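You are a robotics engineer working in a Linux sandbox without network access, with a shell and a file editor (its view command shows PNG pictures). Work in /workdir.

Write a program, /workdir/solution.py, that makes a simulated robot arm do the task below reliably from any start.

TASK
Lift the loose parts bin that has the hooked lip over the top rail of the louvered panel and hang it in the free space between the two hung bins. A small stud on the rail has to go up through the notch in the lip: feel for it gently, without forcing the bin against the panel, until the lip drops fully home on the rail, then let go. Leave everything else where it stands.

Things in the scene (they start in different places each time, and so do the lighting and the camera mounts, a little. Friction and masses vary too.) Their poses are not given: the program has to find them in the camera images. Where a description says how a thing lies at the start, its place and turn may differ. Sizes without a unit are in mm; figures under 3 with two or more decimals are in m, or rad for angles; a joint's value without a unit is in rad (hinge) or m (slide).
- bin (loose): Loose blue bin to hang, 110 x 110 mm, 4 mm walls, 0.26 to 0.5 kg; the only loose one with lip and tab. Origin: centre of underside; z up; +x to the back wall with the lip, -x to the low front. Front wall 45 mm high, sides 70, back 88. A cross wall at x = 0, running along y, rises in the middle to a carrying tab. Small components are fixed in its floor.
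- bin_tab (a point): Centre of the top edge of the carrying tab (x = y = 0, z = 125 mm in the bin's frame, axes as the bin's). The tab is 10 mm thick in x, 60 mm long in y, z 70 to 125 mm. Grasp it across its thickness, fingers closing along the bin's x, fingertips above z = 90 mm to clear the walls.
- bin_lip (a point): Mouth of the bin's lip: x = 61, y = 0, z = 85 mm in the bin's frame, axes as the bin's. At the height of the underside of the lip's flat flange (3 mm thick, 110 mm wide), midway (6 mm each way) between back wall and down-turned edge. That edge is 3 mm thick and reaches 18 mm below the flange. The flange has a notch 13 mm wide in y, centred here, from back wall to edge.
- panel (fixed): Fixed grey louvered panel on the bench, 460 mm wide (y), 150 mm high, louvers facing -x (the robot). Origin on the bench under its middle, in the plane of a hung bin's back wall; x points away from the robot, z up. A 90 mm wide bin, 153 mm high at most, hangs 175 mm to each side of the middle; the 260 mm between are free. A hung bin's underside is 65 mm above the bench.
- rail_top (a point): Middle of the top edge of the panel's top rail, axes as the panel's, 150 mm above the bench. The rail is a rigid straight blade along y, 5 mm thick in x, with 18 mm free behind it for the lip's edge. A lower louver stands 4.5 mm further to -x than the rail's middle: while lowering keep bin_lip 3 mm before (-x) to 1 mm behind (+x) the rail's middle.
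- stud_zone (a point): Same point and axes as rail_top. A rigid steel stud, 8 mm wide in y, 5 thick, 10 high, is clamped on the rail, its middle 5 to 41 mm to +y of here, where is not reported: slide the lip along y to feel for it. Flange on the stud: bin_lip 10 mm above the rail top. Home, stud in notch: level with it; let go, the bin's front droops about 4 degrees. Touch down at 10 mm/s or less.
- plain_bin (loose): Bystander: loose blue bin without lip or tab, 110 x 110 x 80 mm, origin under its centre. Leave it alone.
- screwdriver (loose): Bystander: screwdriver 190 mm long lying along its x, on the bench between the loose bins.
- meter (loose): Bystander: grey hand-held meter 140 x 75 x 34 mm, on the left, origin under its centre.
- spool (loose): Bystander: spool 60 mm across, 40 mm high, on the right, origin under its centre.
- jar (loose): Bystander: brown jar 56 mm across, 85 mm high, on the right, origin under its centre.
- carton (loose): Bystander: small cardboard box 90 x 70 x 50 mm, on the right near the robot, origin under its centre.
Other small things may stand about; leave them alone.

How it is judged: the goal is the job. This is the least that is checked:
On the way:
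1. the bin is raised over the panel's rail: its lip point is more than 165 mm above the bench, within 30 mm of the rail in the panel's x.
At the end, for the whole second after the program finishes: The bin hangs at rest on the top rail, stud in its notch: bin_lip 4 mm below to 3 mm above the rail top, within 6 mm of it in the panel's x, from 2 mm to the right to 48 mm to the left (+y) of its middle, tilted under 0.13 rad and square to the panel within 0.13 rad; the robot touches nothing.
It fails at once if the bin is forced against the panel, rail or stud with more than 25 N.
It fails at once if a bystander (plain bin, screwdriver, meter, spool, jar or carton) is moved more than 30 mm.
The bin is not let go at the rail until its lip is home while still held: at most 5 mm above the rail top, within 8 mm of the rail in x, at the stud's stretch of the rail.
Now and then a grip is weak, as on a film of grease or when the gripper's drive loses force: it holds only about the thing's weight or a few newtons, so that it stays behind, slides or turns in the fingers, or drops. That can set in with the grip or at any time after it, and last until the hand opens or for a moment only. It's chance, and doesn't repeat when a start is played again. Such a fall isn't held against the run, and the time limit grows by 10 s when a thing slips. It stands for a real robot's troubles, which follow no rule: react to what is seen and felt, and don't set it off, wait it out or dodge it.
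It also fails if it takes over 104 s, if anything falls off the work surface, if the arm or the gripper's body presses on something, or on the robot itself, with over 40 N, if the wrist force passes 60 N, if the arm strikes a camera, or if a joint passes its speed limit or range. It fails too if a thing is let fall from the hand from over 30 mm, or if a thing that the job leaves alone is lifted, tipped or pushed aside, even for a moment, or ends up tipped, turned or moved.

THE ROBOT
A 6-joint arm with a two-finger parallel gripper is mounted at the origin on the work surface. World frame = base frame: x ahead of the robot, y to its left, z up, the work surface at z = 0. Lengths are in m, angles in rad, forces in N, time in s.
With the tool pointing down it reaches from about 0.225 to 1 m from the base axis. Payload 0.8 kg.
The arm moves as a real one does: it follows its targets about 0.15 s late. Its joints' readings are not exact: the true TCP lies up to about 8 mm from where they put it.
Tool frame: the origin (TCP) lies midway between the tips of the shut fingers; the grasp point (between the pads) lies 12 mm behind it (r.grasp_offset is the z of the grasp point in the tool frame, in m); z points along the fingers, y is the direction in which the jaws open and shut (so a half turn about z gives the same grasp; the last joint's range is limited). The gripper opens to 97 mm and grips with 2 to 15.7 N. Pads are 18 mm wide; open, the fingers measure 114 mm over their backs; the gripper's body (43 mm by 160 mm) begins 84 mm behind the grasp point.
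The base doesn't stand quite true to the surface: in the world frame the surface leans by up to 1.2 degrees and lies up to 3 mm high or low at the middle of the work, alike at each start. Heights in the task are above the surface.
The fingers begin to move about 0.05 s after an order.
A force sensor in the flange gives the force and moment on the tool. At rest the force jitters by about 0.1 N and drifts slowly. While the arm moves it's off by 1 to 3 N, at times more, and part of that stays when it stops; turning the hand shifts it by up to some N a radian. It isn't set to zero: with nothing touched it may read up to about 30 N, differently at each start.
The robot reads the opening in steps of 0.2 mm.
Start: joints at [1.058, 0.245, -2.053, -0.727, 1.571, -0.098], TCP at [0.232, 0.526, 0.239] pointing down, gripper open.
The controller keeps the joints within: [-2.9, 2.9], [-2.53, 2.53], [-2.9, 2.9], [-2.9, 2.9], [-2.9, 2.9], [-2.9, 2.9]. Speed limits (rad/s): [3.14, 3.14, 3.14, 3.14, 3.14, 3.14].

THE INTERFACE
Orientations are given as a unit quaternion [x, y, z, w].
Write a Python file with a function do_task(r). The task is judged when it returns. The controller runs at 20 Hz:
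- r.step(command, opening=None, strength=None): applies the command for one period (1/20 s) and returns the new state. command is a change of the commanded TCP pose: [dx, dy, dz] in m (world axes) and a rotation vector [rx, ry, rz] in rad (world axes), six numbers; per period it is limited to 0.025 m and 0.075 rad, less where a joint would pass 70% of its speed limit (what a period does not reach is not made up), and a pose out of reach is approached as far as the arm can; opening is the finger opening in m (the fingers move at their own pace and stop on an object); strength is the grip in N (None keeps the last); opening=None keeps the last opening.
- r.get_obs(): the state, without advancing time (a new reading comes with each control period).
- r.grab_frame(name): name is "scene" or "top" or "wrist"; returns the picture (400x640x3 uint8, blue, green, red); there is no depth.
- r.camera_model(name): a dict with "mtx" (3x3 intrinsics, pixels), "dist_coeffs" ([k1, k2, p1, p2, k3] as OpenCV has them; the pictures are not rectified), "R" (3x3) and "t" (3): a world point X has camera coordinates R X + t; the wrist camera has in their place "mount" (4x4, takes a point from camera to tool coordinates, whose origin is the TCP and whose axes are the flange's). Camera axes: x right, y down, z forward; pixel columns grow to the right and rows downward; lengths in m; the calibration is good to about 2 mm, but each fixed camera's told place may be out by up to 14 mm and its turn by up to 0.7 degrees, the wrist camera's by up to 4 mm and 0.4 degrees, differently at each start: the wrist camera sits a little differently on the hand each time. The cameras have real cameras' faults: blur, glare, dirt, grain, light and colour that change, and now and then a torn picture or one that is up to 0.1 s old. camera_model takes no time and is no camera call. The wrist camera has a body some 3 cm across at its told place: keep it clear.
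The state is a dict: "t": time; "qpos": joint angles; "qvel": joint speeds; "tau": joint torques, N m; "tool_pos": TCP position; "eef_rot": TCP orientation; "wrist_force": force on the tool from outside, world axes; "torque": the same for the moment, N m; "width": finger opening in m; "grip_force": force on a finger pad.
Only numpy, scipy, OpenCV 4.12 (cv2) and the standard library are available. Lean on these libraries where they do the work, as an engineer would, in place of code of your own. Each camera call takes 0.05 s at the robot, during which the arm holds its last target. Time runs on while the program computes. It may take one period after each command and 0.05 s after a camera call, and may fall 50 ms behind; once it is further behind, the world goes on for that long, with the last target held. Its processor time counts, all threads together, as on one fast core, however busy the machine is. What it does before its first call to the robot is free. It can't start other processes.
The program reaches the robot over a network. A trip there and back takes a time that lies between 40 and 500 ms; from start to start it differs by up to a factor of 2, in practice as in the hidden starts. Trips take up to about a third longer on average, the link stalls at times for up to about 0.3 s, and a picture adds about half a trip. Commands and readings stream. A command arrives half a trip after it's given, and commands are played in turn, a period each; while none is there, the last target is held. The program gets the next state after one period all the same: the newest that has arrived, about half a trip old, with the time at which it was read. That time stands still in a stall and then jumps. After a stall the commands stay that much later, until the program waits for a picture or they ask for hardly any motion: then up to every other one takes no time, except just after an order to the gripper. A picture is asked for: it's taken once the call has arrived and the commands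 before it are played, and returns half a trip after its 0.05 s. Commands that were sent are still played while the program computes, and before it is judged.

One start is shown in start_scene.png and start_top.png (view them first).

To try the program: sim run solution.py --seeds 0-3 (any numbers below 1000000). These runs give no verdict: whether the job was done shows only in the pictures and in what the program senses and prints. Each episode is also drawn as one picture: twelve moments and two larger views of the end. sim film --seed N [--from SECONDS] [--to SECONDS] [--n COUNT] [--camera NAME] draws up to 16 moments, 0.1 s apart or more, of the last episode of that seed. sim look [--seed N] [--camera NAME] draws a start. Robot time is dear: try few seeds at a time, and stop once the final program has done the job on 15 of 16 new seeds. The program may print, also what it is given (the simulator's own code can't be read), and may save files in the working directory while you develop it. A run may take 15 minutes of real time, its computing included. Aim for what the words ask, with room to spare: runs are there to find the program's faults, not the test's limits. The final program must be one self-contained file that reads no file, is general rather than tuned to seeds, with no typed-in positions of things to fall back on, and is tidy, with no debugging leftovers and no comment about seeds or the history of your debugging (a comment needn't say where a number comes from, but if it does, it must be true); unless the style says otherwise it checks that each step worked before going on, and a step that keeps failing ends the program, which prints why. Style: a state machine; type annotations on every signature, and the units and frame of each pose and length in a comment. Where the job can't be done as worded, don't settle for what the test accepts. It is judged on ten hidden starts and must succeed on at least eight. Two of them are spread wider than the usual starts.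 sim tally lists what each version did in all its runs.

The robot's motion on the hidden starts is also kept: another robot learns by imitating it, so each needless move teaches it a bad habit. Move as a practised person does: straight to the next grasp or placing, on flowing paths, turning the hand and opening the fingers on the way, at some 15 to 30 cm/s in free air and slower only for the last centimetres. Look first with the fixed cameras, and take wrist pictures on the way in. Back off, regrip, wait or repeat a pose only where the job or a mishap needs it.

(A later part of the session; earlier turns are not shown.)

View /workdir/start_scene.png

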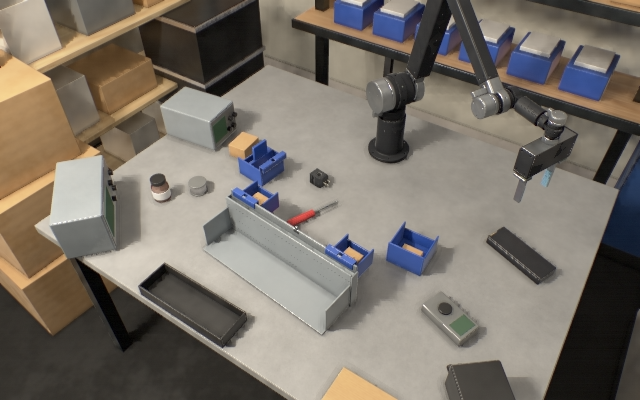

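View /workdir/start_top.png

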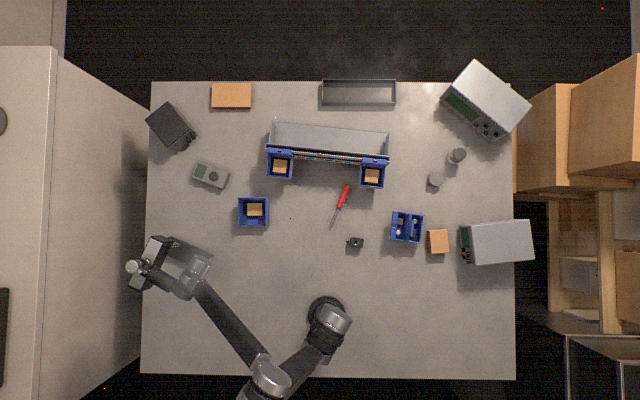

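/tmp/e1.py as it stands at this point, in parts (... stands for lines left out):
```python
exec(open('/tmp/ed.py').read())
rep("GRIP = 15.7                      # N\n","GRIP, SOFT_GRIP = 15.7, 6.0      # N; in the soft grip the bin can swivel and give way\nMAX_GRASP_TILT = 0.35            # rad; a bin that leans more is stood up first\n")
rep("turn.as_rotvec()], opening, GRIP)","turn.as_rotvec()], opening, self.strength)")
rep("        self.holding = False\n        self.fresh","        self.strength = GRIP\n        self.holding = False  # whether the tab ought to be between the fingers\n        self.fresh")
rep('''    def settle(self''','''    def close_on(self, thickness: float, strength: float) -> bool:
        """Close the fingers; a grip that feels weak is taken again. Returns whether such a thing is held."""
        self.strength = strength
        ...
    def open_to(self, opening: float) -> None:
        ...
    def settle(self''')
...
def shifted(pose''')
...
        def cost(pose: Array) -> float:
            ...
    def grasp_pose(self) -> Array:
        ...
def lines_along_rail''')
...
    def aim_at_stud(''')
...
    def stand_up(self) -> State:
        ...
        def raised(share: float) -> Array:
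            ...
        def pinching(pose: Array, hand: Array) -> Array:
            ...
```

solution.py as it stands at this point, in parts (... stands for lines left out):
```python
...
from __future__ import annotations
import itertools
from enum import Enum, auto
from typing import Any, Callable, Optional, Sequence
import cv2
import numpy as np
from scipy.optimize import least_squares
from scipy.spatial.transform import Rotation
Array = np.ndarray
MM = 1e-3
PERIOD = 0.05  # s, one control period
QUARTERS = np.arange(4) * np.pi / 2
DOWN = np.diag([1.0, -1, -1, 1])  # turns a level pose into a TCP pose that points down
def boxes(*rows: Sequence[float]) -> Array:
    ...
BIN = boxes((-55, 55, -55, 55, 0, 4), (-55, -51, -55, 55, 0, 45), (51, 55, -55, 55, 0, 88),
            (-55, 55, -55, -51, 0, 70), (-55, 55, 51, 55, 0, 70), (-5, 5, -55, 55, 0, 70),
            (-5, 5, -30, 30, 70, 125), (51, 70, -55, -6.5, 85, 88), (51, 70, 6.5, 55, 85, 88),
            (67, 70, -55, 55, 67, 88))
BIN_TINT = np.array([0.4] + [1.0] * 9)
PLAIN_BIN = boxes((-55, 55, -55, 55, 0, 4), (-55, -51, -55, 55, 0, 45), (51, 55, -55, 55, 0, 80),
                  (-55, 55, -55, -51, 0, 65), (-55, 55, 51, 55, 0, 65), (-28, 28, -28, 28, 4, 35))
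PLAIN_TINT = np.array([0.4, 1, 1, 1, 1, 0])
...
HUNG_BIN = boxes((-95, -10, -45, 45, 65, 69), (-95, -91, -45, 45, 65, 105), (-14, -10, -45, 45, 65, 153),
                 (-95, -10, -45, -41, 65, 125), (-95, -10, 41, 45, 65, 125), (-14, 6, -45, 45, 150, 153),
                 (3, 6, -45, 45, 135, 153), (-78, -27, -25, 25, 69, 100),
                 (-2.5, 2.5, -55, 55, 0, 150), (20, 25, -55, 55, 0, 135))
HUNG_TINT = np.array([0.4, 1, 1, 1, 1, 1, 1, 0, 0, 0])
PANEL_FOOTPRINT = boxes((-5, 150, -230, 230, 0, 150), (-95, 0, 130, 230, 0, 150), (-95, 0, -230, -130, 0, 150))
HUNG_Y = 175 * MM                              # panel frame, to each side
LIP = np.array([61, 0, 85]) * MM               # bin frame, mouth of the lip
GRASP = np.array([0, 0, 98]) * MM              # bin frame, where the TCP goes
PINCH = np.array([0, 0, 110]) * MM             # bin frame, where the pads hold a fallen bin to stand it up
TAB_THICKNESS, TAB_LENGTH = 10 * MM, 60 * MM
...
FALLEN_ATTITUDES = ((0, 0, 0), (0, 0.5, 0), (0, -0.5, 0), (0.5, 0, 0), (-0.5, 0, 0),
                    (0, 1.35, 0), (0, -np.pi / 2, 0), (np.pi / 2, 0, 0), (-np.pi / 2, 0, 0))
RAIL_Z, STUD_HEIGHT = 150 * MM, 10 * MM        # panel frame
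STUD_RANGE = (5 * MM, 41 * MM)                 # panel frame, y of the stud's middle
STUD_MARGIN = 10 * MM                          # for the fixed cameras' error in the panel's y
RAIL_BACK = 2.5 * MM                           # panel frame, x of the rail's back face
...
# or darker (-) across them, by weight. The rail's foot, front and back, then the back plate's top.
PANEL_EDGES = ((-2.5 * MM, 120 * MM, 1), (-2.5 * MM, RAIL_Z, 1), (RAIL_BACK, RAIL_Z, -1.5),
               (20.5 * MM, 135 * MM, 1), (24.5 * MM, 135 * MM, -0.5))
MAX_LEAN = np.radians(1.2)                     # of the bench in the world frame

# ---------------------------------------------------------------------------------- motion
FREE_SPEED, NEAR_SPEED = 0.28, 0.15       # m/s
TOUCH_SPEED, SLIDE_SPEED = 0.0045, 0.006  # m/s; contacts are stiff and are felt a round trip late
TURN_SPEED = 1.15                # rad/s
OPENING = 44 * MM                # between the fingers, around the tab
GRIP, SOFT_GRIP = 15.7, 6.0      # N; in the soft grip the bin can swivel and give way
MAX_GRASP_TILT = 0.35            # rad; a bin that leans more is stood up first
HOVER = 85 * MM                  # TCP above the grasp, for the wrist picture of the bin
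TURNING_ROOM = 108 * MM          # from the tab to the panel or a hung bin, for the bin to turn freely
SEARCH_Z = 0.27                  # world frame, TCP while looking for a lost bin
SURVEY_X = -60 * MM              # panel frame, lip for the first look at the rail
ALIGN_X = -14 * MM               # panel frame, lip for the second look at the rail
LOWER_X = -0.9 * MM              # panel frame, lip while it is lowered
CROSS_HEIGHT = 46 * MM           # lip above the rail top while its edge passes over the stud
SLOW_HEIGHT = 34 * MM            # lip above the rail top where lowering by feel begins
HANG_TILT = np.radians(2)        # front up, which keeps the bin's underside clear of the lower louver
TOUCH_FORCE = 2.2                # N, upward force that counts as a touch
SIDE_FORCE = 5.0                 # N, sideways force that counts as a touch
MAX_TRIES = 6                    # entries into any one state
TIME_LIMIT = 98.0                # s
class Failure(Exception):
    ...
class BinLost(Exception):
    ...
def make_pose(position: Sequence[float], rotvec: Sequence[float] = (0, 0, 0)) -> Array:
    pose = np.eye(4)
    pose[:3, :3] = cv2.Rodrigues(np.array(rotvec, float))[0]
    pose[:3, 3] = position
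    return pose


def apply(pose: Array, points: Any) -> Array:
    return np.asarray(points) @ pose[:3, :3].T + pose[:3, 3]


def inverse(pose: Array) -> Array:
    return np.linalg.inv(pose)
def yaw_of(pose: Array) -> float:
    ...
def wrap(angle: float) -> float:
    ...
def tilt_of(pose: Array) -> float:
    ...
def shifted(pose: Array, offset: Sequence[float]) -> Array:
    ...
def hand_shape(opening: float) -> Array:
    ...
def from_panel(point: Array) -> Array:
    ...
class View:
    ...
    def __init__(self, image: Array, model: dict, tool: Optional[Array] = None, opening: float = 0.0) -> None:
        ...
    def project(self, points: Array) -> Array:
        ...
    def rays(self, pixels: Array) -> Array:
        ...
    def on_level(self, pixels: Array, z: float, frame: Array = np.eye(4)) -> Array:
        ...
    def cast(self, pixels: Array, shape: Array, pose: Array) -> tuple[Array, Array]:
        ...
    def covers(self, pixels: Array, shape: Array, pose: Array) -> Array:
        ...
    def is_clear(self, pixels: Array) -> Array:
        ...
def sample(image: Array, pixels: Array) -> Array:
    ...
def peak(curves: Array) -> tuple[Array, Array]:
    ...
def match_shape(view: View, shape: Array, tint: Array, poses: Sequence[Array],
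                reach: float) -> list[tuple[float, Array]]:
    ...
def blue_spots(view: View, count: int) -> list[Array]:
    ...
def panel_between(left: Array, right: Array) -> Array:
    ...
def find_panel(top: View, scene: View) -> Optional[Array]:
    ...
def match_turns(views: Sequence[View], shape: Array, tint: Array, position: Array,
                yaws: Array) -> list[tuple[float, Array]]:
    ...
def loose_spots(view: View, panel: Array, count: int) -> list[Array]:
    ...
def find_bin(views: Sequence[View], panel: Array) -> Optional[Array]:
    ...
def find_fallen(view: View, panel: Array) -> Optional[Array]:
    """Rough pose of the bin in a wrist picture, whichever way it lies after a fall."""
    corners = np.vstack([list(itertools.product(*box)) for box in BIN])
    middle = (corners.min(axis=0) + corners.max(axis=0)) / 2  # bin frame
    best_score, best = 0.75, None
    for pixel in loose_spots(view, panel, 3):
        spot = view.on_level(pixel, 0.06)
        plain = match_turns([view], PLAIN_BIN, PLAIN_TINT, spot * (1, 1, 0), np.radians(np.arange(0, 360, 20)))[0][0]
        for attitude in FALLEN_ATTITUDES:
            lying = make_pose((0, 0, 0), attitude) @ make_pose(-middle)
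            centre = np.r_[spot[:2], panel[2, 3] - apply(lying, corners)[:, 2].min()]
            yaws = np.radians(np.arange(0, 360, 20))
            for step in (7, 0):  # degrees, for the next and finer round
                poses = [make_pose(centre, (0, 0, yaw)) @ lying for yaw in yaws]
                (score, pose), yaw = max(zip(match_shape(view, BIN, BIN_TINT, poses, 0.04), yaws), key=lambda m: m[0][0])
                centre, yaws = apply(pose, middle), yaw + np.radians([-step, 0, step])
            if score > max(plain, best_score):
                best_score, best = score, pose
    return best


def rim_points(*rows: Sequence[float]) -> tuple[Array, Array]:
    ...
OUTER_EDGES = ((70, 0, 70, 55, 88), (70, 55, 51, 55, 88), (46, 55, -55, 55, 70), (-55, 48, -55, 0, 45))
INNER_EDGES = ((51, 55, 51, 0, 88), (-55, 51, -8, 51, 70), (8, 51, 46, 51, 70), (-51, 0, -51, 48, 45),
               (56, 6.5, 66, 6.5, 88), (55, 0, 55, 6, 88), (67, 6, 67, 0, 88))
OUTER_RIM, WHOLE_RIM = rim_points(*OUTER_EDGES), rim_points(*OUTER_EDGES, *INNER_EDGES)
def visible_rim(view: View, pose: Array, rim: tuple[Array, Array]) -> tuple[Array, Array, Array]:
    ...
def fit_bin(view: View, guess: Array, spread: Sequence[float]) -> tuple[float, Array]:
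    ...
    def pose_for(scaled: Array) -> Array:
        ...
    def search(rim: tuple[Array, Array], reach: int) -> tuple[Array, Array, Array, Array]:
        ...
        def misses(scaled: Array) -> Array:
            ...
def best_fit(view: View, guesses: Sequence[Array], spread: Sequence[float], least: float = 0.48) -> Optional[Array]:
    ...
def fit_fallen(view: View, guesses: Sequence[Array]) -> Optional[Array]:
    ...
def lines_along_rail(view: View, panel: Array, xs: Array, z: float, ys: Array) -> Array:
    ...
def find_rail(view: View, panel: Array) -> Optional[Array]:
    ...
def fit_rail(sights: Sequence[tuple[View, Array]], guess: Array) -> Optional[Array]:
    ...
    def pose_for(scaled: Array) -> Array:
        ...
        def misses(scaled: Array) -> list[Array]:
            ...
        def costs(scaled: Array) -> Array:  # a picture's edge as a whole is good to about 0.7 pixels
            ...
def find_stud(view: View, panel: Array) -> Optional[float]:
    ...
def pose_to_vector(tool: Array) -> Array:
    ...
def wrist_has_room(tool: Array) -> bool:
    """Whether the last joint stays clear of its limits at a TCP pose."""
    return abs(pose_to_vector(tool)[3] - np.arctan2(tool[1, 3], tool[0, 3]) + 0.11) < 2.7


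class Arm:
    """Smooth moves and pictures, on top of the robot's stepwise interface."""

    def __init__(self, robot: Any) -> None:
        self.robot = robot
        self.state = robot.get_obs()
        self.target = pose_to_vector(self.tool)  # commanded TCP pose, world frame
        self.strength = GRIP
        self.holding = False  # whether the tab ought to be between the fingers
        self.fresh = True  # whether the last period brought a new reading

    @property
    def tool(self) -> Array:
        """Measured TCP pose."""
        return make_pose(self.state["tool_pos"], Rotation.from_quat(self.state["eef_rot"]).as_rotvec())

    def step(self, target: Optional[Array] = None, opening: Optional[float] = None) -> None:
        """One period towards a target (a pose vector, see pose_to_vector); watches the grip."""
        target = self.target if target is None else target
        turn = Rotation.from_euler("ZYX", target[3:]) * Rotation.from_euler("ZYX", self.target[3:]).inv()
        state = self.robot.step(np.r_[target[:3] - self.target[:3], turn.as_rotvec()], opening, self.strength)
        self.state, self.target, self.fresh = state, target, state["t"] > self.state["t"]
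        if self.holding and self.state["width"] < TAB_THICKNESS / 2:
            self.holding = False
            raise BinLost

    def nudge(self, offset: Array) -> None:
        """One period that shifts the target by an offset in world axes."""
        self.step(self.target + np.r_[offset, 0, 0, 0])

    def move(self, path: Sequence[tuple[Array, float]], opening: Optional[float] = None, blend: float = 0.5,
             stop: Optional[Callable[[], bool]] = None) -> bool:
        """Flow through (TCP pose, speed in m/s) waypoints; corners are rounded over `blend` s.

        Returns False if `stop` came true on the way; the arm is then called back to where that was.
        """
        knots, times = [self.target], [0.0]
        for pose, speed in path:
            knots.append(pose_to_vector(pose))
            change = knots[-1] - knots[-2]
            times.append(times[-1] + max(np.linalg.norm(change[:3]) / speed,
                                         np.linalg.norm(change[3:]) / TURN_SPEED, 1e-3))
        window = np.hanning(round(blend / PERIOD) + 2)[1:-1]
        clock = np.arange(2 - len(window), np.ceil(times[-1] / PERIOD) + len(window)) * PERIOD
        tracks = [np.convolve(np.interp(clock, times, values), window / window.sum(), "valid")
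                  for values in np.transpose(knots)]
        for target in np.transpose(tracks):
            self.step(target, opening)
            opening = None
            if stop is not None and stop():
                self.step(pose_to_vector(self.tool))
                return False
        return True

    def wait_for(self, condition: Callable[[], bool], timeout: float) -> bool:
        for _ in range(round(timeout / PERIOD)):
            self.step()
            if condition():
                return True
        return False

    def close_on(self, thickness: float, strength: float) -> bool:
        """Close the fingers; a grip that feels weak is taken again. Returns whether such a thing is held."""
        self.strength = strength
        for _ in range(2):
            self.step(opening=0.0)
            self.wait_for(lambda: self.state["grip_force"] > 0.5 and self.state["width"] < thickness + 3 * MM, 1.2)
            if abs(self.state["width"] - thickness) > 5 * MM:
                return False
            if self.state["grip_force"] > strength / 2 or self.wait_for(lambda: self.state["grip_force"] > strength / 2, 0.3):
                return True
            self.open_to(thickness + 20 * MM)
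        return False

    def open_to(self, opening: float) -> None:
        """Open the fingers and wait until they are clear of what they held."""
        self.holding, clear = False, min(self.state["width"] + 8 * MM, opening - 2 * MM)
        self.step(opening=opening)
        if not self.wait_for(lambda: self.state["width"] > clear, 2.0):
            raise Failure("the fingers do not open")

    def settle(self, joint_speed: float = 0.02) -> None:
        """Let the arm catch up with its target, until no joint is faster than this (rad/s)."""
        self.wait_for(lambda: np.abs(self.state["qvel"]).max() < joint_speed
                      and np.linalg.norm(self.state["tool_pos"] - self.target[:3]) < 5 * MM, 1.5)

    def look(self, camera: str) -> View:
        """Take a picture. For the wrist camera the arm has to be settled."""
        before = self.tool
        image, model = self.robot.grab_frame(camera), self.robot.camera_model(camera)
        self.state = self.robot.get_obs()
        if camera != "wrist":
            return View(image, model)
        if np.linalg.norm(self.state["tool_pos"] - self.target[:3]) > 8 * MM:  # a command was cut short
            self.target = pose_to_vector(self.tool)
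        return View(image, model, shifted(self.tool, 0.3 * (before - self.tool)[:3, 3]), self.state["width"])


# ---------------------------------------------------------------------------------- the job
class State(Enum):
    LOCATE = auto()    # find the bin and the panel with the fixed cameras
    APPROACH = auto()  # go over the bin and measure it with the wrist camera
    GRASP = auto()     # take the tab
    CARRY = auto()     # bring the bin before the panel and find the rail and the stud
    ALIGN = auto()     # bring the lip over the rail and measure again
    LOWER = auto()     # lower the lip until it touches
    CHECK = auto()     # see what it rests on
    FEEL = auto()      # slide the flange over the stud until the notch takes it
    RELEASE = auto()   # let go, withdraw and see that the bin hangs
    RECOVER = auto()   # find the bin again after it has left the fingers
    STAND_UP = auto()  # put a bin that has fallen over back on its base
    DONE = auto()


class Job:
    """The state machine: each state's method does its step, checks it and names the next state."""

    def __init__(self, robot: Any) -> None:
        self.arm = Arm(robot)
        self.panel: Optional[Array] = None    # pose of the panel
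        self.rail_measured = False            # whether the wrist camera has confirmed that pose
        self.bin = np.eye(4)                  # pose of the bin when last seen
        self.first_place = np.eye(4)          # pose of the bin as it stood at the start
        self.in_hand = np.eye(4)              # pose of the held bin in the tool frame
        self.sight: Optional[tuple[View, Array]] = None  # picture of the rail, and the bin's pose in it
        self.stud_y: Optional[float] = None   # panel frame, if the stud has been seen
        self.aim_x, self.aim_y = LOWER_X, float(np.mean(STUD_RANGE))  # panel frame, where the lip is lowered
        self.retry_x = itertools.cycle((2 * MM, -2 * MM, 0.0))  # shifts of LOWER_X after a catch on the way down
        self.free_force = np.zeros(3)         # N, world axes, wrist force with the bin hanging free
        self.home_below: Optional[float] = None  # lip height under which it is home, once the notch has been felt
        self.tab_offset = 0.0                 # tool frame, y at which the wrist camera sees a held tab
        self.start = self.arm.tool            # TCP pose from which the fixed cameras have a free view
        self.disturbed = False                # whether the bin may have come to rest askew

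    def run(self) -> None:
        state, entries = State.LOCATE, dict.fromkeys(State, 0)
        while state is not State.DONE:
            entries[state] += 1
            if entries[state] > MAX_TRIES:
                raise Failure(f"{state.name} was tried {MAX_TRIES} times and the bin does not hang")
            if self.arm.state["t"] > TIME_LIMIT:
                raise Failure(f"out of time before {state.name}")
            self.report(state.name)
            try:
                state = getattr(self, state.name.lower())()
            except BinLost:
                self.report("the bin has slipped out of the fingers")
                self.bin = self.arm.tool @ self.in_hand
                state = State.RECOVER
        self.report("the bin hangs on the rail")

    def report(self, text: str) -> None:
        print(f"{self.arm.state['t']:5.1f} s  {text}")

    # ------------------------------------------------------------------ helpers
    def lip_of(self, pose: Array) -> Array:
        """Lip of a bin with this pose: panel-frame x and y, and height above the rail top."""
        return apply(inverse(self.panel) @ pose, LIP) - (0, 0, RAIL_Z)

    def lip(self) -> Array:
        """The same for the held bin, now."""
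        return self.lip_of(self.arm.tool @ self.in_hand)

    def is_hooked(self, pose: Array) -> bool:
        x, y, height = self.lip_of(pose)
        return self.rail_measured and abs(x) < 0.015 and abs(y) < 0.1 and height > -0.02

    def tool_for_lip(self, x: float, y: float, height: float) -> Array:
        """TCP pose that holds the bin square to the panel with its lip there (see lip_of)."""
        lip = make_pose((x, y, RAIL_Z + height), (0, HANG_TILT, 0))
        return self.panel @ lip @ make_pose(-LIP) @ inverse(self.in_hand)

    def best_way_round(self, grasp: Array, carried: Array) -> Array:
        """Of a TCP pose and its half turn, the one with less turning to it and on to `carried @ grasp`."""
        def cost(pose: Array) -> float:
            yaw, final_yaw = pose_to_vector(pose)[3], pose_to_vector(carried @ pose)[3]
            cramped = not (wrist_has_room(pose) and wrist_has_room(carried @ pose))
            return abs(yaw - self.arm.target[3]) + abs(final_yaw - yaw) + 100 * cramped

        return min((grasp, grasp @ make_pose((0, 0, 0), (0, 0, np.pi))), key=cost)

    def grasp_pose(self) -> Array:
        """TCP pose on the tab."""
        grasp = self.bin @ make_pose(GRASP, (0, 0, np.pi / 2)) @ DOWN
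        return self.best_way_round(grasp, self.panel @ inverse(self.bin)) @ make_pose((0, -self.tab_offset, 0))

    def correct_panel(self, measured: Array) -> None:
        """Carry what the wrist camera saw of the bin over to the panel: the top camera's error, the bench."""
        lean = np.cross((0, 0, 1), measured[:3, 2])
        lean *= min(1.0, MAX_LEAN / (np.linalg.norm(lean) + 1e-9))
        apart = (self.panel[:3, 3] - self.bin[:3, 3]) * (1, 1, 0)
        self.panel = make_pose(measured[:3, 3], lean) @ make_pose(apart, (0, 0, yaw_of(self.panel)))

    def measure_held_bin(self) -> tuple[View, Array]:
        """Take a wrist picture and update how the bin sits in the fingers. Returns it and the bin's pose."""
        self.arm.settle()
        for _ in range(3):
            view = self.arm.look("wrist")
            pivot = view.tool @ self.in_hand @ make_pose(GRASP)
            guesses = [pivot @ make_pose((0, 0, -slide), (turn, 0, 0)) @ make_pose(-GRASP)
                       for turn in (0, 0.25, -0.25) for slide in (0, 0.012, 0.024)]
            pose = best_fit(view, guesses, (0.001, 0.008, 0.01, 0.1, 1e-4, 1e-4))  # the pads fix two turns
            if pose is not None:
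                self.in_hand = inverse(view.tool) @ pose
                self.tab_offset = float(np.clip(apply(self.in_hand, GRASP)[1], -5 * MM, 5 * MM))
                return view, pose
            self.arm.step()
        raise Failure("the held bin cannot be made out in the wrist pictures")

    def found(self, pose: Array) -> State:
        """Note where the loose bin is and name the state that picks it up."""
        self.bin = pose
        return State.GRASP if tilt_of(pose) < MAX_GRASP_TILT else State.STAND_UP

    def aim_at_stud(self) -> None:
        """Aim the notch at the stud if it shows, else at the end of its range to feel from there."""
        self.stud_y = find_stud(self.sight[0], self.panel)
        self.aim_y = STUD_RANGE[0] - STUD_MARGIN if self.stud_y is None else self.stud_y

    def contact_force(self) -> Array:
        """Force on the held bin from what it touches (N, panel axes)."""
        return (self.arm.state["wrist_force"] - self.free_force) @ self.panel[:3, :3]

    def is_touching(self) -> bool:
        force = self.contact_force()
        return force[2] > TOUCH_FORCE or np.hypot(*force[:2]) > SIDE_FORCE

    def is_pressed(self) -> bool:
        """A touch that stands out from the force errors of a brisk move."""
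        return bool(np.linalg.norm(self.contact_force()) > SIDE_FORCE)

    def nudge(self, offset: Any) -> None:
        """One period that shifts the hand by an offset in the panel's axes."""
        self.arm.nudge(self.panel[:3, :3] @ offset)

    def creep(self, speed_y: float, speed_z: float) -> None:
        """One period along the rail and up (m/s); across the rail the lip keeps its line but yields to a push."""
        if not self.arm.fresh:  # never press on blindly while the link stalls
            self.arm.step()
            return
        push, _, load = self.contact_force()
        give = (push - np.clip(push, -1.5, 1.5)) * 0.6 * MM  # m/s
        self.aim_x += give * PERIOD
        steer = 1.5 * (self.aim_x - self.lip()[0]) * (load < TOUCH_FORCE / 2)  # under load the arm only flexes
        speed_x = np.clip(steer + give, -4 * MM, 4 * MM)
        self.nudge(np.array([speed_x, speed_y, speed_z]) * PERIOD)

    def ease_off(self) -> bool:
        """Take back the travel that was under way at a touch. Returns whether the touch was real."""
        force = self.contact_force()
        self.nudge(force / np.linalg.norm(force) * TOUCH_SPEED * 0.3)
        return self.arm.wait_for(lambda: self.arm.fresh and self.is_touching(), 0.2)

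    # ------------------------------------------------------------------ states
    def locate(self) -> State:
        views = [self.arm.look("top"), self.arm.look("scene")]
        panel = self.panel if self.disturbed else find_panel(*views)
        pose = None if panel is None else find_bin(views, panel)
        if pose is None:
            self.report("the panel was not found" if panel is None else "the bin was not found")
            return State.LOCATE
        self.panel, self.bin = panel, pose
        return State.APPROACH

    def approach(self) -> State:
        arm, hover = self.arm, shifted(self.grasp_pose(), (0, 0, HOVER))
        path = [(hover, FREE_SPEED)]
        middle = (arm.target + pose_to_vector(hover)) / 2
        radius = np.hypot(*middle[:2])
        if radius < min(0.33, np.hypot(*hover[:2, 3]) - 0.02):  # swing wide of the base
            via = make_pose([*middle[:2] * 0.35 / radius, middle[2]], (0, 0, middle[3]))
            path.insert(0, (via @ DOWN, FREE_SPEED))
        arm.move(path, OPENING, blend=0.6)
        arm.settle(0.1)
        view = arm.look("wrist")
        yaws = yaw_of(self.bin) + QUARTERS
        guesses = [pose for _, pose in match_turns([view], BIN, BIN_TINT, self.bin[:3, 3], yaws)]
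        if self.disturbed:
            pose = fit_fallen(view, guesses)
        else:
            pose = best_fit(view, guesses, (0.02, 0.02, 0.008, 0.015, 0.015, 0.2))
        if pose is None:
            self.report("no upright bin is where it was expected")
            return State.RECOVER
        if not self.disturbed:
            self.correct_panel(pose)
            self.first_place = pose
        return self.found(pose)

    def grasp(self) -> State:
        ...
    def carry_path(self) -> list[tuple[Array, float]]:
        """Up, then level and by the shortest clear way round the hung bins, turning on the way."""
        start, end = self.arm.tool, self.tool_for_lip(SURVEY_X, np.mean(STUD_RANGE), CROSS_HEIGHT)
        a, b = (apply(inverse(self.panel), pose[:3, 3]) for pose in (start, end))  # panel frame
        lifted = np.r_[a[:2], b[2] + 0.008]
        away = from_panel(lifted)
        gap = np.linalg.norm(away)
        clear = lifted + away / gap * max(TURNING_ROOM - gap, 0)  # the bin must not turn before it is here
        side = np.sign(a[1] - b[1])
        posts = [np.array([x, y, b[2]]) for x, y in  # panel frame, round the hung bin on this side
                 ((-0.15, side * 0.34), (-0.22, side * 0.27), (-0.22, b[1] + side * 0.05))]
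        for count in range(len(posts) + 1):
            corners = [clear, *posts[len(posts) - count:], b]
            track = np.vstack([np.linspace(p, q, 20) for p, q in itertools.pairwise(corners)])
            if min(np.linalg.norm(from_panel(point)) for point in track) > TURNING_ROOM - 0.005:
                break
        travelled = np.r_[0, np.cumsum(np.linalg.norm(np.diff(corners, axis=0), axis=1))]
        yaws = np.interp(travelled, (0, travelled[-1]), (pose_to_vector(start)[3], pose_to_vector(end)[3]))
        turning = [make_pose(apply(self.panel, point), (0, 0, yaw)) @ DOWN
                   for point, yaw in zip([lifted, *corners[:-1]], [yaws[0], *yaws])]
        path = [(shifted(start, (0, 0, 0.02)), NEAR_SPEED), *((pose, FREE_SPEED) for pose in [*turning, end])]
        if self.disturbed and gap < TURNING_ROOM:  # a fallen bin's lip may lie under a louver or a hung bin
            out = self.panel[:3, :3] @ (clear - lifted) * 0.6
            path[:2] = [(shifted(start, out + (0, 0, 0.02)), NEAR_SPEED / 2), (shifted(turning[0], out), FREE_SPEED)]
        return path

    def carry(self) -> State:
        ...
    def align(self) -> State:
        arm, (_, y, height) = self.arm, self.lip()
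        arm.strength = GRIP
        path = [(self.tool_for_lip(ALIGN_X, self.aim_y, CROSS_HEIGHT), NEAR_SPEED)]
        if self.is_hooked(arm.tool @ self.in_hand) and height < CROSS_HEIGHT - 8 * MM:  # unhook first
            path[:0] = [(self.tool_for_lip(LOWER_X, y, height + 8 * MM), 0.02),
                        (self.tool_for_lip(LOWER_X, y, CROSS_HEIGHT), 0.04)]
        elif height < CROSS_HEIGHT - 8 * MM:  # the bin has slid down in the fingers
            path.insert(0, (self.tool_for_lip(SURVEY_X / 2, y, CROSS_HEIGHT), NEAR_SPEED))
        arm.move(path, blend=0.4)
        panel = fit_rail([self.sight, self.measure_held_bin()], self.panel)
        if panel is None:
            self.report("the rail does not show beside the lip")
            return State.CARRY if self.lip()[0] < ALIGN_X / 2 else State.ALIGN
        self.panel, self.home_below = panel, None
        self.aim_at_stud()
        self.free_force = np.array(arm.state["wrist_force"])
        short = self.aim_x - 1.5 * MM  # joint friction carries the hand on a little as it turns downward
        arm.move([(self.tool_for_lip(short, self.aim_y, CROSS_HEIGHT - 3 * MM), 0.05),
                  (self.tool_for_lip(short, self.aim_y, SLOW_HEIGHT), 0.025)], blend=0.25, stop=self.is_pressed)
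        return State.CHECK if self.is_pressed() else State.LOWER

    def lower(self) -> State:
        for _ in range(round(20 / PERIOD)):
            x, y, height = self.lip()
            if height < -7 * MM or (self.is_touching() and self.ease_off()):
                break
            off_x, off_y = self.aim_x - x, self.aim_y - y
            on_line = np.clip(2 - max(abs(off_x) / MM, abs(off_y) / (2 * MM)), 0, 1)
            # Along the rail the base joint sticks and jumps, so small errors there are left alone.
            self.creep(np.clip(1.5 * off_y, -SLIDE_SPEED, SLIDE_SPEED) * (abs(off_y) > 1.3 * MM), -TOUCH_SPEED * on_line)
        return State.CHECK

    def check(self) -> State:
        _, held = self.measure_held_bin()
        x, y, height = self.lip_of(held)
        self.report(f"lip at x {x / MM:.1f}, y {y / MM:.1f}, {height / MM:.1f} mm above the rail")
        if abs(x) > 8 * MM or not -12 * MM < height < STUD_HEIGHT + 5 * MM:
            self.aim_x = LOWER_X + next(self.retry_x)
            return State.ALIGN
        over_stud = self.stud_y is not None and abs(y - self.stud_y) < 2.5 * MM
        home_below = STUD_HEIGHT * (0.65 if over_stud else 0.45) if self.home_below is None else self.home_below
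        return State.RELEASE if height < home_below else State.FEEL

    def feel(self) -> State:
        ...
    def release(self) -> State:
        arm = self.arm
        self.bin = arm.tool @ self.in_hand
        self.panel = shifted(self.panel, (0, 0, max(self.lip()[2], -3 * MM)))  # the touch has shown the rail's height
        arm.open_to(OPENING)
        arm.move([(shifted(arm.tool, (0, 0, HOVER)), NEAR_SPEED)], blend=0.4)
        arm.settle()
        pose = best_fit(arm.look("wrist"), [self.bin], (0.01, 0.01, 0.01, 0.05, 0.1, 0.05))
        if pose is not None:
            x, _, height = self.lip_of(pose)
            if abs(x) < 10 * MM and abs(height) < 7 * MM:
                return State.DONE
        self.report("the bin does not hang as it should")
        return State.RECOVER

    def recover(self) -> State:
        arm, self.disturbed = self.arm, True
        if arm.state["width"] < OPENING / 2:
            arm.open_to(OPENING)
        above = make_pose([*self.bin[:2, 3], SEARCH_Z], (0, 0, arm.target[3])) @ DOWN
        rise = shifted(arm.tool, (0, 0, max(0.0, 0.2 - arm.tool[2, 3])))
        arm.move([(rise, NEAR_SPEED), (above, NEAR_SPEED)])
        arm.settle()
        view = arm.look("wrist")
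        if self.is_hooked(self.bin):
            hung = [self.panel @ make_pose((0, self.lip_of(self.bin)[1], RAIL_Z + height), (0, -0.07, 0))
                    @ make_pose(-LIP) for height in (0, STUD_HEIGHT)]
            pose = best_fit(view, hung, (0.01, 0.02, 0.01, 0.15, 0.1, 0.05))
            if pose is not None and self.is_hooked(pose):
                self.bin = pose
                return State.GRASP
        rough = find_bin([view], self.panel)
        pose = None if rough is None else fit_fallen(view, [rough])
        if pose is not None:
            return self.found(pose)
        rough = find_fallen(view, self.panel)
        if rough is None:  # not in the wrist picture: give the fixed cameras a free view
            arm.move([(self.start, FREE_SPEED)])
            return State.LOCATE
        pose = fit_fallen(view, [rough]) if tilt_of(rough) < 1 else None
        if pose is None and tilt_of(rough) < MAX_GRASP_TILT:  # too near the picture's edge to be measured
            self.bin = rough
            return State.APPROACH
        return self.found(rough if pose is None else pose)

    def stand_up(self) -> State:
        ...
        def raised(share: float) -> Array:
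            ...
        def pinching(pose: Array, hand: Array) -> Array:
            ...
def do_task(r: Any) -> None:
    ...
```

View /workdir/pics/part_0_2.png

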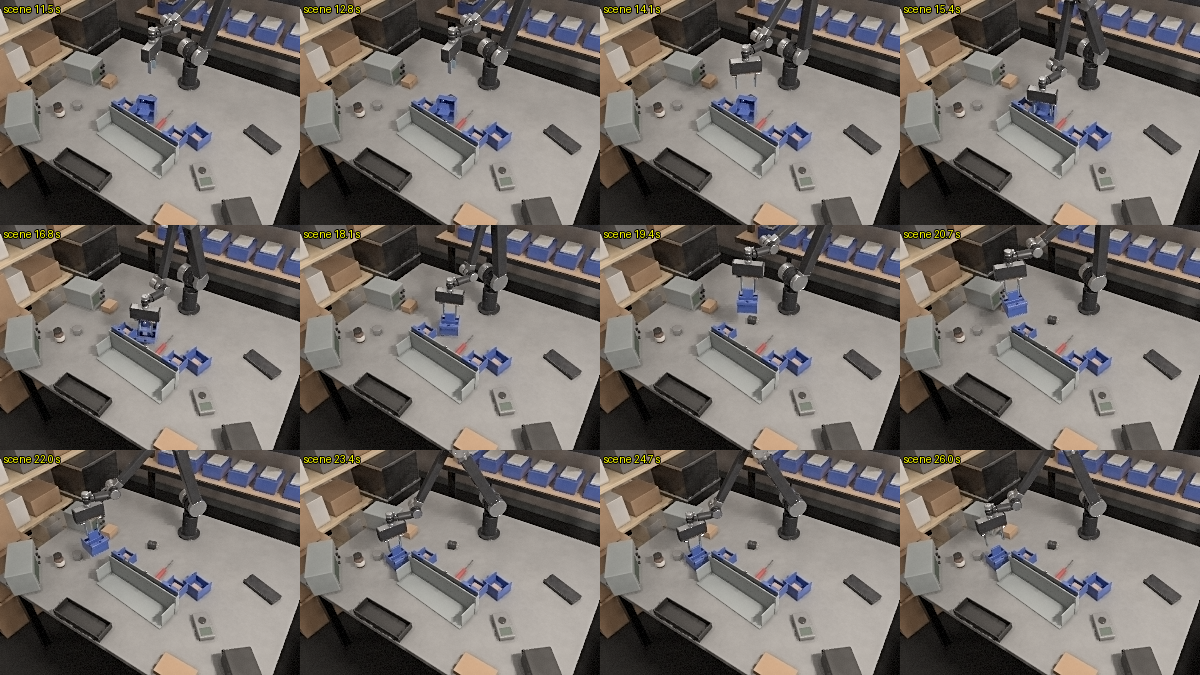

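```bash
cd /workdir; cat > /tmp/e1.py <<'E'
exec(open('/tmp/ed.py').read())
rep("TOUCH_SPEED, SLIDE_SPEED = 0.0045, 0.006","TOUCH_SPEED, SLIDE_SPEED = 0.0055, 0.006")
block("        self.arm = Arm(robot)\n        self.panel:","    def run(self)",'''        self.arm = Arm(robot)
        self.aside = self.arm.tool                # TCP pose that leaves the fixed cameras a free view
        self.panel: Optional[Array] = None        # pose of the panel
        self.rail_measured = False                # whether the wrist camera has confirmed that pose
        self.bin = np.eye(4)                      # pose of the bin when last seen
        self.located = np.eye(4)                  # pose of the bin according to the top camera
        self.first_place: Optional[Array] = None  # pose of the bin as the wrist camera first saw it
        self.disturbed = False                    # whether the bin may have come to rest askew
        self.in_hand = np.eye(4)                  # pose of the held bin in the tool frame
        self.tab_offset = 0.0                     # m, tool frame, y at which the wrist camera sees a held tab
        self.sight: Optional[tuple[View, Array]] = None  # first picture of the rail, and the bin's pose in it
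        self.stud_y: Optional[float] = None       # m, panel frame, if the stud has been seen
        self.aim_x, self.aim_y = LOWER_X, float(np.mean(STUD_RANGE))  # m, panel frame, where the lip is lowered
        self.retry_x = itertools.cycle((2 * MM, -2 * MM, 0.0))  # m, added to LOWER_X after a catch on the way down
        self.home_below: Optional[float] = None   # m above the rail top; set once the notch has been felt
        self.free_force = np.zeros(3)             # N, world axes, wrist force with the bin hanging free

''')
rep("(self.panel[:3, 3] - self.bin[:3, 3]) * (1, 1, 0)","(self.panel[:3, 3] - self.located[:3, 3]) * (1, 1, 0)")
rep('''        if not self.disturbed:
            self.correct_panel(pose)
            self.first_place = pose
        return self.found(pose)''','''        return self.found(pose)''')
rep('''        self.bin = pose
        return State.GRASP if tilt_of''','''        if self.first_place is None:
            if np.linalg.norm(pose[:3, 3] - self.located[:3, 3]) < 0.06:
                self.correct_panel(pose)
            self.first_place = pose
        self.bin = pose
        return State.GRASP if tilt_of''')
block("    def locate(self)","    def approach",'''    def locate(self) -> State:
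        views = [self.arm.look("top"), self.arm.look("scene")]
        panel = find_panel(*views) if self.first_place is None else self.panel
        pose = None if panel is None else find_bin(views, panel)
        if pose is None:  # the arm may be hiding it
            self.report("the panel was not found" if panel is None else "the bin was not found")
            self.arm.move([(make_pose((0, 0, 0), (0, 0, 0.3)) @ self.aside, FREE_SPEED)])
            self.arm.settle()
            return State.LOCATE
        self.panel, self.bin, self.located = panel, pose, pose
        return State.APPROACH

''')
rep("arm.move([(self.start, FREE_SPEED)])","arm.move(self.travel(self.aside))\n            arm.settle()")
block("        arm, hover = self.arm, shifted","        arm.settle(0.1)",'''        arm = self.arm
        arm.move(self.travel(shifted(self.grasp_pose(), (0, 0, HOVER))), OPENING, blend=0.6)
''')
rep('''    def best_way_round(''','''    def travel(self, goal: Array) -> list[tuple[Array, float]]:
        """Path for the empty hand to a TCP pose: straight, or bowed where that would pass near the base."""
        middle = (self.arm.target + pose_to_vector(goal)) / 2
        radius = np.hypot(*middle[:2])  # m from the base axis
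        if radius > min(0.33, np.hypot(*goal[:2, 3]) - 0.02):
            return [(goal, FREE_SPEED)]
        via = make_pose([*middle[:2] * 0.35 / radius, middle[2]], (0, 0, middle[3])) @ DOWN
        return [(via, FREE_SPEED), (goal, FREE_SPEED)]

    def best_way_round(''')
rep('''        over_stud = self.stud_y''','''        if abs(held[:3, 1] @ self.panel[:3, 2]) > 0.05:  # it has turned in the fingers and rests on one corner
            self.arm.move([(self.tool_for_lip(self.aim_x, y, height + 3 * MM), 0.005)])
            return State.LOWER
        over_stud = self.stud_y''')
rep('''            self.creep(np.clip(1.5 * off_y, -SLIDE_SPEED, SLIDE_SPEED) * (abs(off_y) > 1.3 * MM), -TOUCH_SPEED * on_line)
''','''            speed_y = np.clip(1.5 * off_y, -SLIDE_SPEED, SLIDE_SPEED) * (abs(off_y) > 1.3 * MM)
            self.creep(speed_y, -TOUCH_SPEED * on_line)
''')
rep('''            if self.state["grip_force"] > strength / 2 or self.wait_for(lambda: self.state["grip_force"] > strength / 2, 0.3):
''','''            if is_firm() or self.wait_for(is_firm, 0.3):
''')
rep('''        self.strength = strength
        for _ in range(2):''','''        def is_firm() -> bool:
            return self.state["grip_force"] > strength / 2

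        self.strength = strength
        for _ in range(2):''')
rep('''                (score, pose), yaw = max(zip(match_shape(view, BIN, BIN_TINT, poses, 0.04), yaws), key=lambda m: m[0][0])
''','''                matches = match_shape(view, BIN, BIN_TINT, poses, 0.04)
                (score, pose), yaw = max(zip(matches, yaws), key=lambda match: match[0][0])
''')
rep("def nudge(self, offset: Any)","def nudge(self, offset: Sequence[float] | Array)")
rep("def apply(pose: Array, points: Any)","def apply(pose: Array, points: Sequence[float] | Array)")
rep("        lifted = np.r_[a[:2], b[2] + 0.008]\n","        lifted = np.r_[a[:2], b[2] + 0.008]  # this and the other TCP positions below: m, panel frame\n")
rep('''        short = self.aim_x - 1.5 * MM  # joint friction carries the hand on a little as it turns downward''','''        short = self.aim_x - 1.5 * MM  # panel frame; joint friction carries the hand on as it turns downward''')
save()
E
python3 /tmp/e1.py; awk 'length>120{print NR": "length}' solution.py; wc -l solution.py; sed -n '1,/^# -* vision/p' solution.py; grep -n "purity" solution.py; python3 - <<'E'
import ast
t=ast.parse(open('/workdir/solution.py').read());src=open('/workdir/solution.py').read()
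for n in ast.walk(t):
    if isinstance(n,ast.FunctionDef):
        if n.returns is None or any(a.annotation is None and a.arg!='self' for a in n.args.args): print('unannotated',n.name)
        if src.count(n.name)<2: print('unused?',n.name)
for n in t.body:
    if isinstance(n,ast.Assign):
        for x in ast.walk(n.targets[0]):
            if isinstance(x,ast.Name) and src.count(x.id)<2: print('unused',x.id)
E
```

```bash
cd /workdir; sim run solution.py --seeds 100-107 | grep -v -E "printed|LOCATE|APPROACH$|GRASP$|CARRY$|ALIGN$|LOWER$|CHECK$|RELEASE$"
```

```text
1030 solution.py
"""Hang the lipped parts bin on the top rail of the louvered panel.

Units are m, rad, N and s unless a comment says otherwise. A pose is a 4x4 matrix that takes
points from a thing's own frame to the world (= robot base) frame, unless said otherwise.
  bin frame:   origin under the bin's centre, z up, +x to the lip.
  panel frame: origin on the bench under the middle of the top rail, z up, +x away from the robot.
  tool frame:  origin at the TCP, z along the fingers, y the direction in which the jaws move.

The fixed cameras find the bin and the panel roughly. The wrist camera then measures the bin
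before the grasp, and later the held lip, the rail and the stud in the same pictures, so that
the errors of the arm and of the camera's mount cancel. The last centimetres are done by feel.
"""
from __future__ import annotations

import itertools
from enum import Enum, auto
from typing import Any, Callable, Optional, Sequence

import cv2
import numpy as np
from scipy.optimize import least_squares
from scipy.spatial.transform import Rotation

Array = np.ndarray
MM = 1e-3
PERIOD = 0.05  # s, one control period
QUARTERS = np.arange(4) * np.pi / 2
DOWN = np.diag([1.0, -1, -1, 1])  # turns a level pose into a TCP pose that points down


def boxes(*rows: Sequence[float]) -> Array:
    """Rows of (x0, x1, y0, y1, z0, z1) in mm -> array [box, axis, low/high] in m."""
    return np.array(rows, float).reshape(-1, 3, 2) * MM


# ---------------------------------------------------------------------------------- shapes
# Each shape is a set of boxes in the thing's own frame. A tint is how blue a box looks.
BIN = boxes((-55, 55, -55, 55, 0, 4), (-55, -51, -55, 55, 0, 45), (51, 55, -55, 55, 0, 88),
            (-55, 55, -55, -51, 0, 70), (-55, 55, 51, 55, 0, 70), (-5, 5, -55, 55, 0, 70),
            (-5, 5, -30, 30, 70, 125), (51, 70, -55, -6.5, 85, 88), (51, 70, 6.5, 55, 85, 88),
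            (67, 70, -55, 55, 67, 88))
BIN_TINT = np.array([0.4] + [1.0] * 9)
PLAIN_BIN = boxes((-55, 55, -55, 55, 0, 4), (-55, -51, -55, 55, 0, 45), (51, 55, -55, 55, 0, 80),
                  (-55, 55, -55, -51, 0, 65), (-55, 55, 51, 55, 0, 65), (-28, 28, -28, 28, 4, 35))
PLAIN_TINT = np.array([0.4, 1, 1, 1, 1, 0])
# A hung bin with its contents, the rail and the back plate: panel frame, moved to the bin's y.
HUNG_BIN = boxes((-95, -10, -45, 45, 65, 69), (-95, -91, -45, 45, 65, 105), (-14, -10, -45, 45, 65, 153),
                 (-95, -10, -45, -41, 65, 125), (-95, -10, 41, 45, 65, 125), (-14, 6, -45, 45, 150, 153),
                 (3, 6, -45, 45, 135, 153), (-78, -27, -25, 25, 69, 100),
                 (-2.5, 2.5, -55, 55, 0, 150), (20, 25, -55, 55, 0, 135))
HUNG_TINT = np.array([0.4, 1, 1, 1, 1, 1, 1, 0, 0, 0])
PANEL_FOOTPRINT = boxes((-5, 150, -230, 230, 0, 150), (-95, 0, 130, 230, 0, 150), (-95, 0, -230, -130, 0, 150))
HUNG_Y = 175 * MM                              # panel frame, to each side
LIP = np.array([61, 0, 85]) * MM               # bin frame, mouth of the lip
GRASP = np.array([0, 0, 98]) * MM              # bin frame, where the TCP goes
PINCH = np.array([0, 0, 110]) * MM             # bin frame, where the pads hold a fallen bin to stand it up
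TAB_THICKNESS, TAB_LENGTH = 10 * MM, 60 * MM
# Rotation vectors: upright, leaning four ways, then on its back (propped by the lip), front and sides.
FALLEN_ATTITUDES = ((0, 0, 0), (0, 0.5, 0), (0, -0.5, 0), (0.5, 0, 0), (-0.5, 0, 0),
                    (0, 1.35, 0), (0, -np.pi / 2, 0), (np.pi / 2, 0, 0), (-np.pi / 2, 0, 0))
RAIL_Z, STUD_HEIGHT = 150 * MM, 10 * MM        # panel frame
STUD_RANGE = (5 * MM, 41 * MM)                 # panel frame, y of the stud's middle
STUD_MARGIN = 10 * MM                          # for the fixed cameras' error in the panel's y
RAIL_BACK = 2.5 * MM                           # panel frame, x of the rail's back face
# Edges along y as seen from the front and above: panel-frame x, z, and whether it gets brighter (+)
# or darker (-) across them, by weight. The rail's foot, front and back, then the back plate's top.
PANEL_EDGES = ((-2.5 * MM, 120 * MM, 1), (-2.5 * MM, RAIL_Z, 1), (RAIL_BACK, RAIL_Z, -1.5),
               (20.5 * MM, 135 * MM, 1), (24.5 * MM, 135 * MM, -0.5))
MAX_LEAN = np.radians(1.2)                     # of the bench in the world frame

# ---------------------------------------------------------------------------------- motion
FREE_SPEED, NEAR_SPEED = 0.28, 0.15       # m/s
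TOUCH_SPEED, SLIDE_SPEED = 0.0055, 0.006  # m/s; contacts are stiff and are felt a round trip late
TURN_SPEED = 1.15                # rad/s
OPENING = 44 * MM                # between the fingers, around the tab
GRIP, SOFT_GRIP = 15.7, 6.0      # N; in the soft grip the bin can swivel and give way
MAX_GRASP_TILT = 0.35            # rad; a bin that leans more is stood up first
HOVER = 85 * MM                  # TCP above the grasp, for the wrist picture of the bin
TURNING_ROOM = 108 * MM          # from the tab to the panel or a hung bin, for the bin to turn freely
SEARCH_Z = 0.27                  # world frame, TCP while looking for a lost bin
SURVEY_X = -60 * MM              # panel frame, lip for the first look at the rail
ALIGN_X = -14 * MM               # panel frame, lip for the second look at the rail
LOWER_X = -0.9 * MM              # panel frame, lip while it is lowered
CROSS_HEIGHT = 46 * MM           # lip above the rail top while its edge passes over the stud
SLOW_HEIGHT = 34 * MM            # lip above the rail top where lowering by feel begins
HANG_TILT = np.radians(2)        # front up, which keeps the bin's underside clear of the lower louver
TOUCH_FORCE = 2.2                # N, upward force that counts as a touch
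SIDE_FORCE = 5.0                 # N, sideways force that counts as a touch
MAX_TRIES = 6                    # entries into any one state
TIME_LIMIT = 98.0                # s


class Failure(Exception):
    """The job cannot be finished."""


class BinLost(Exception):
    """The tab is no longer between the fingers."""


# ---------------------------------------------------------------------------------- geometry
def make_pose(position: Sequence[float], rotvec: Sequence[float] = (0, 0, 0)) -> Array:
    pose = np.eye(4)
    pose[:3, :3] = cv2.Rodrigues(np.array(rotvec, float))[0]
    pose[:3, 3] = position
    return pose


def apply(pose: Array, points: Sequence[float] | Array) -> Array:
    return np.asarray(points) @ pose[:3, :3].T + pose[:3, 3]


def inverse(pose: Array) -> Array:
    return np.linalg.inv(pose)


def yaw_of(pose: Array) -> float:
    return float(np.arctan2(pose[1, 0], pose[0, 0]))


def wrap(angle: float) -> float:
    return (angle + np.pi) % (2 * np.pi) - np.pi


def tilt_of(pose: Array) -> float:
    return float(np.arccos(np.clip(pose[2, 2], -1, 1)))


def shifted(pose: Array, offset: Sequence[float]) -> Array:
    """The pose moved by an offset in world axes."""
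    return make_pose(offset) @ pose


def hand_shape(opening: float) -> Array:
    """Boxes in the tool frame around the fingers and the gripper's body, with a margin."""
    inner, outer = opening / MM / 2 - 4, opening / MM / 2 + 12
    return boxes((-11, 11, inner, outer, -100, 3), (-11, 11, -outer, -inner, -100, 3), (-26, 26, -85, 85, -130, -93))


def from_panel(point: Array) -> Array:
    """Level vector to a point from the nearest part of the panel and its hung bins (panel frame)."""
    offsets = (np.r_[point[:2] - np.clip(point[:2], box[:2, 0], box[:2, 1]), 0] for box in PANEL_FOOTPRINT)
    return min(offsets, key=np.linalg.norm) - (1e-9, 0, 0)


# ---------------------------------------------------------------------------------- vision
166:        self.purity = self.blue / (blue + 0.3 * float(green.mean()) + 1)  # hardly depends on shading
251:    level = cv2.blur(np.clip(cv2.blur(view.purity, (3, 3)), 0, 0.25), (size, size))
unused? do_task
unused? approach
unused? align
unused? release
unused? recover
unused? stand_up
```

```text
seed 100: ran (22.38 s, 0.41 s of it while the program computed)
  peaks (forces smoothed over 0.04 s; joint_speed as a share of its limit): {'wrist_N': 5.4, 'joint_speed': 0.26}
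     19.2 s  lip at x 0.4, y 36.4, 1.0 mm above the rail
     21.0 s  the bin hangs on the rail
seed 101: ran (21.35 s, 0.38 s of it while the program computed)
  peaks (forces smoothed over 0.04 s; joint_speed as a share of its limit): {'wrist_N': 5.31, 'joint_speed': 0.31}
     18.2 s  lip at x 0.3, y 15.5, 2.1 mm above the rail
     20.0 s  the bin hangs on the rail
seed 102: ran (30.39 s, 0.55 s of it while the program computed)
  peaks (forces smoothed over 0.04 s; joint_speed as a share of its limit): {'wrist_N': 7.51, 'joint_speed': 0.45}
      7.1 s  the bin has slipped out of the fingers
      7.1 s  RECOVER
     27.1 s  lip at x 1.4, y 23.9, -0.0 mm above the rail
     29.0 s  the bin hangs on the rail
seed 103: ran (22.57 s, 0.47 s of it while the program computed)
  peaks (forces smoothed over 0.04 s; joint_speed as a share of its limit): {'wrist_N': 4.36, 'joint_speed': 0.25}
     19.3 s  lip at x 0.9, y 36.0, 1.1 mm above the rail
     21.2 s  the bin hangs on the rail
seed 104: ran (24.58 s, 0.47 s of it while the program computed)
  peaks (forces smoothed over 0.04 s; joint_speed as a share of its limit): {'wrist_N': 6.91, 'joint_speed': 0.52}
      5.1 s  the bin has slipped out of the fingers
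      5.1 s  RECOVER
     21.4 s  lip at x 0.4, y 15.7, -0.7 mm above the rail
     23.2 s  the bin hangs on the rail
seed 105: ran (28.27 s, 1.48 s of it while the program computed)
  peaks (forces smoothed over 0.04 s; joint_speed as a share of its limit): {'wrist_N': 5.82, 'joint_speed': 0.3}
     16.4 s  lip at x 0.4, y 29.4, 9.9 mm above the rail
     16.4 s  FEEL
     24.9 s  lip at x 1.0, y 25.7, 0.4 mm above the rail
     26.9 s  the bin hangs on the rail
seed 106: ran (27.96 s, 0.39 s of it while the program computed)
  peaks (forces smoothed over 0.04 s; joint_speed as a share of its limit): {'wrist_N': 4.15, 'joint_speed': 0.23}
      7.6 s  the bin has slipped out of the fingers
      7.6 s  RECOVER
     24.8 s  lip at x 1.1, y 40.1, 0.1 mm above the rail
     26.6 s  the bin hangs on the rail
seed 107: ran (20.17 s, 0.26 s of it while the program computed)
  peaks (forces smoothed over 0.04 s; joint_speed as a share of its limit): {'wrist_N': 8.33, 'joint_speed': 0.37}
     16.9 s  lip at x 0.8, y 26.4, 1.3 mm above the rail
     18.8 s  the bin hangs on the rail
seed 100 drawn, picture: /workdir/pics/film_68_100.png
seed 101 drawn, picture: /workdir/pics/film_68_101.png
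seed 102 drawn, picture: /workdir/pics/film_68_102.png
seed 103 drawn, picture: /workdir/pics/film_68_103.png
seed 104 drawn, picture: /workdir/pics/film_68_104.png
seed 105 drawn, picture: /workdir/pics/film_68_105.png
seed 106 drawn, picture: /workdir/pics/film_68_106.png
seed 107 drawn, picture: /workdir/pics/film_68_107.png
8 run
```

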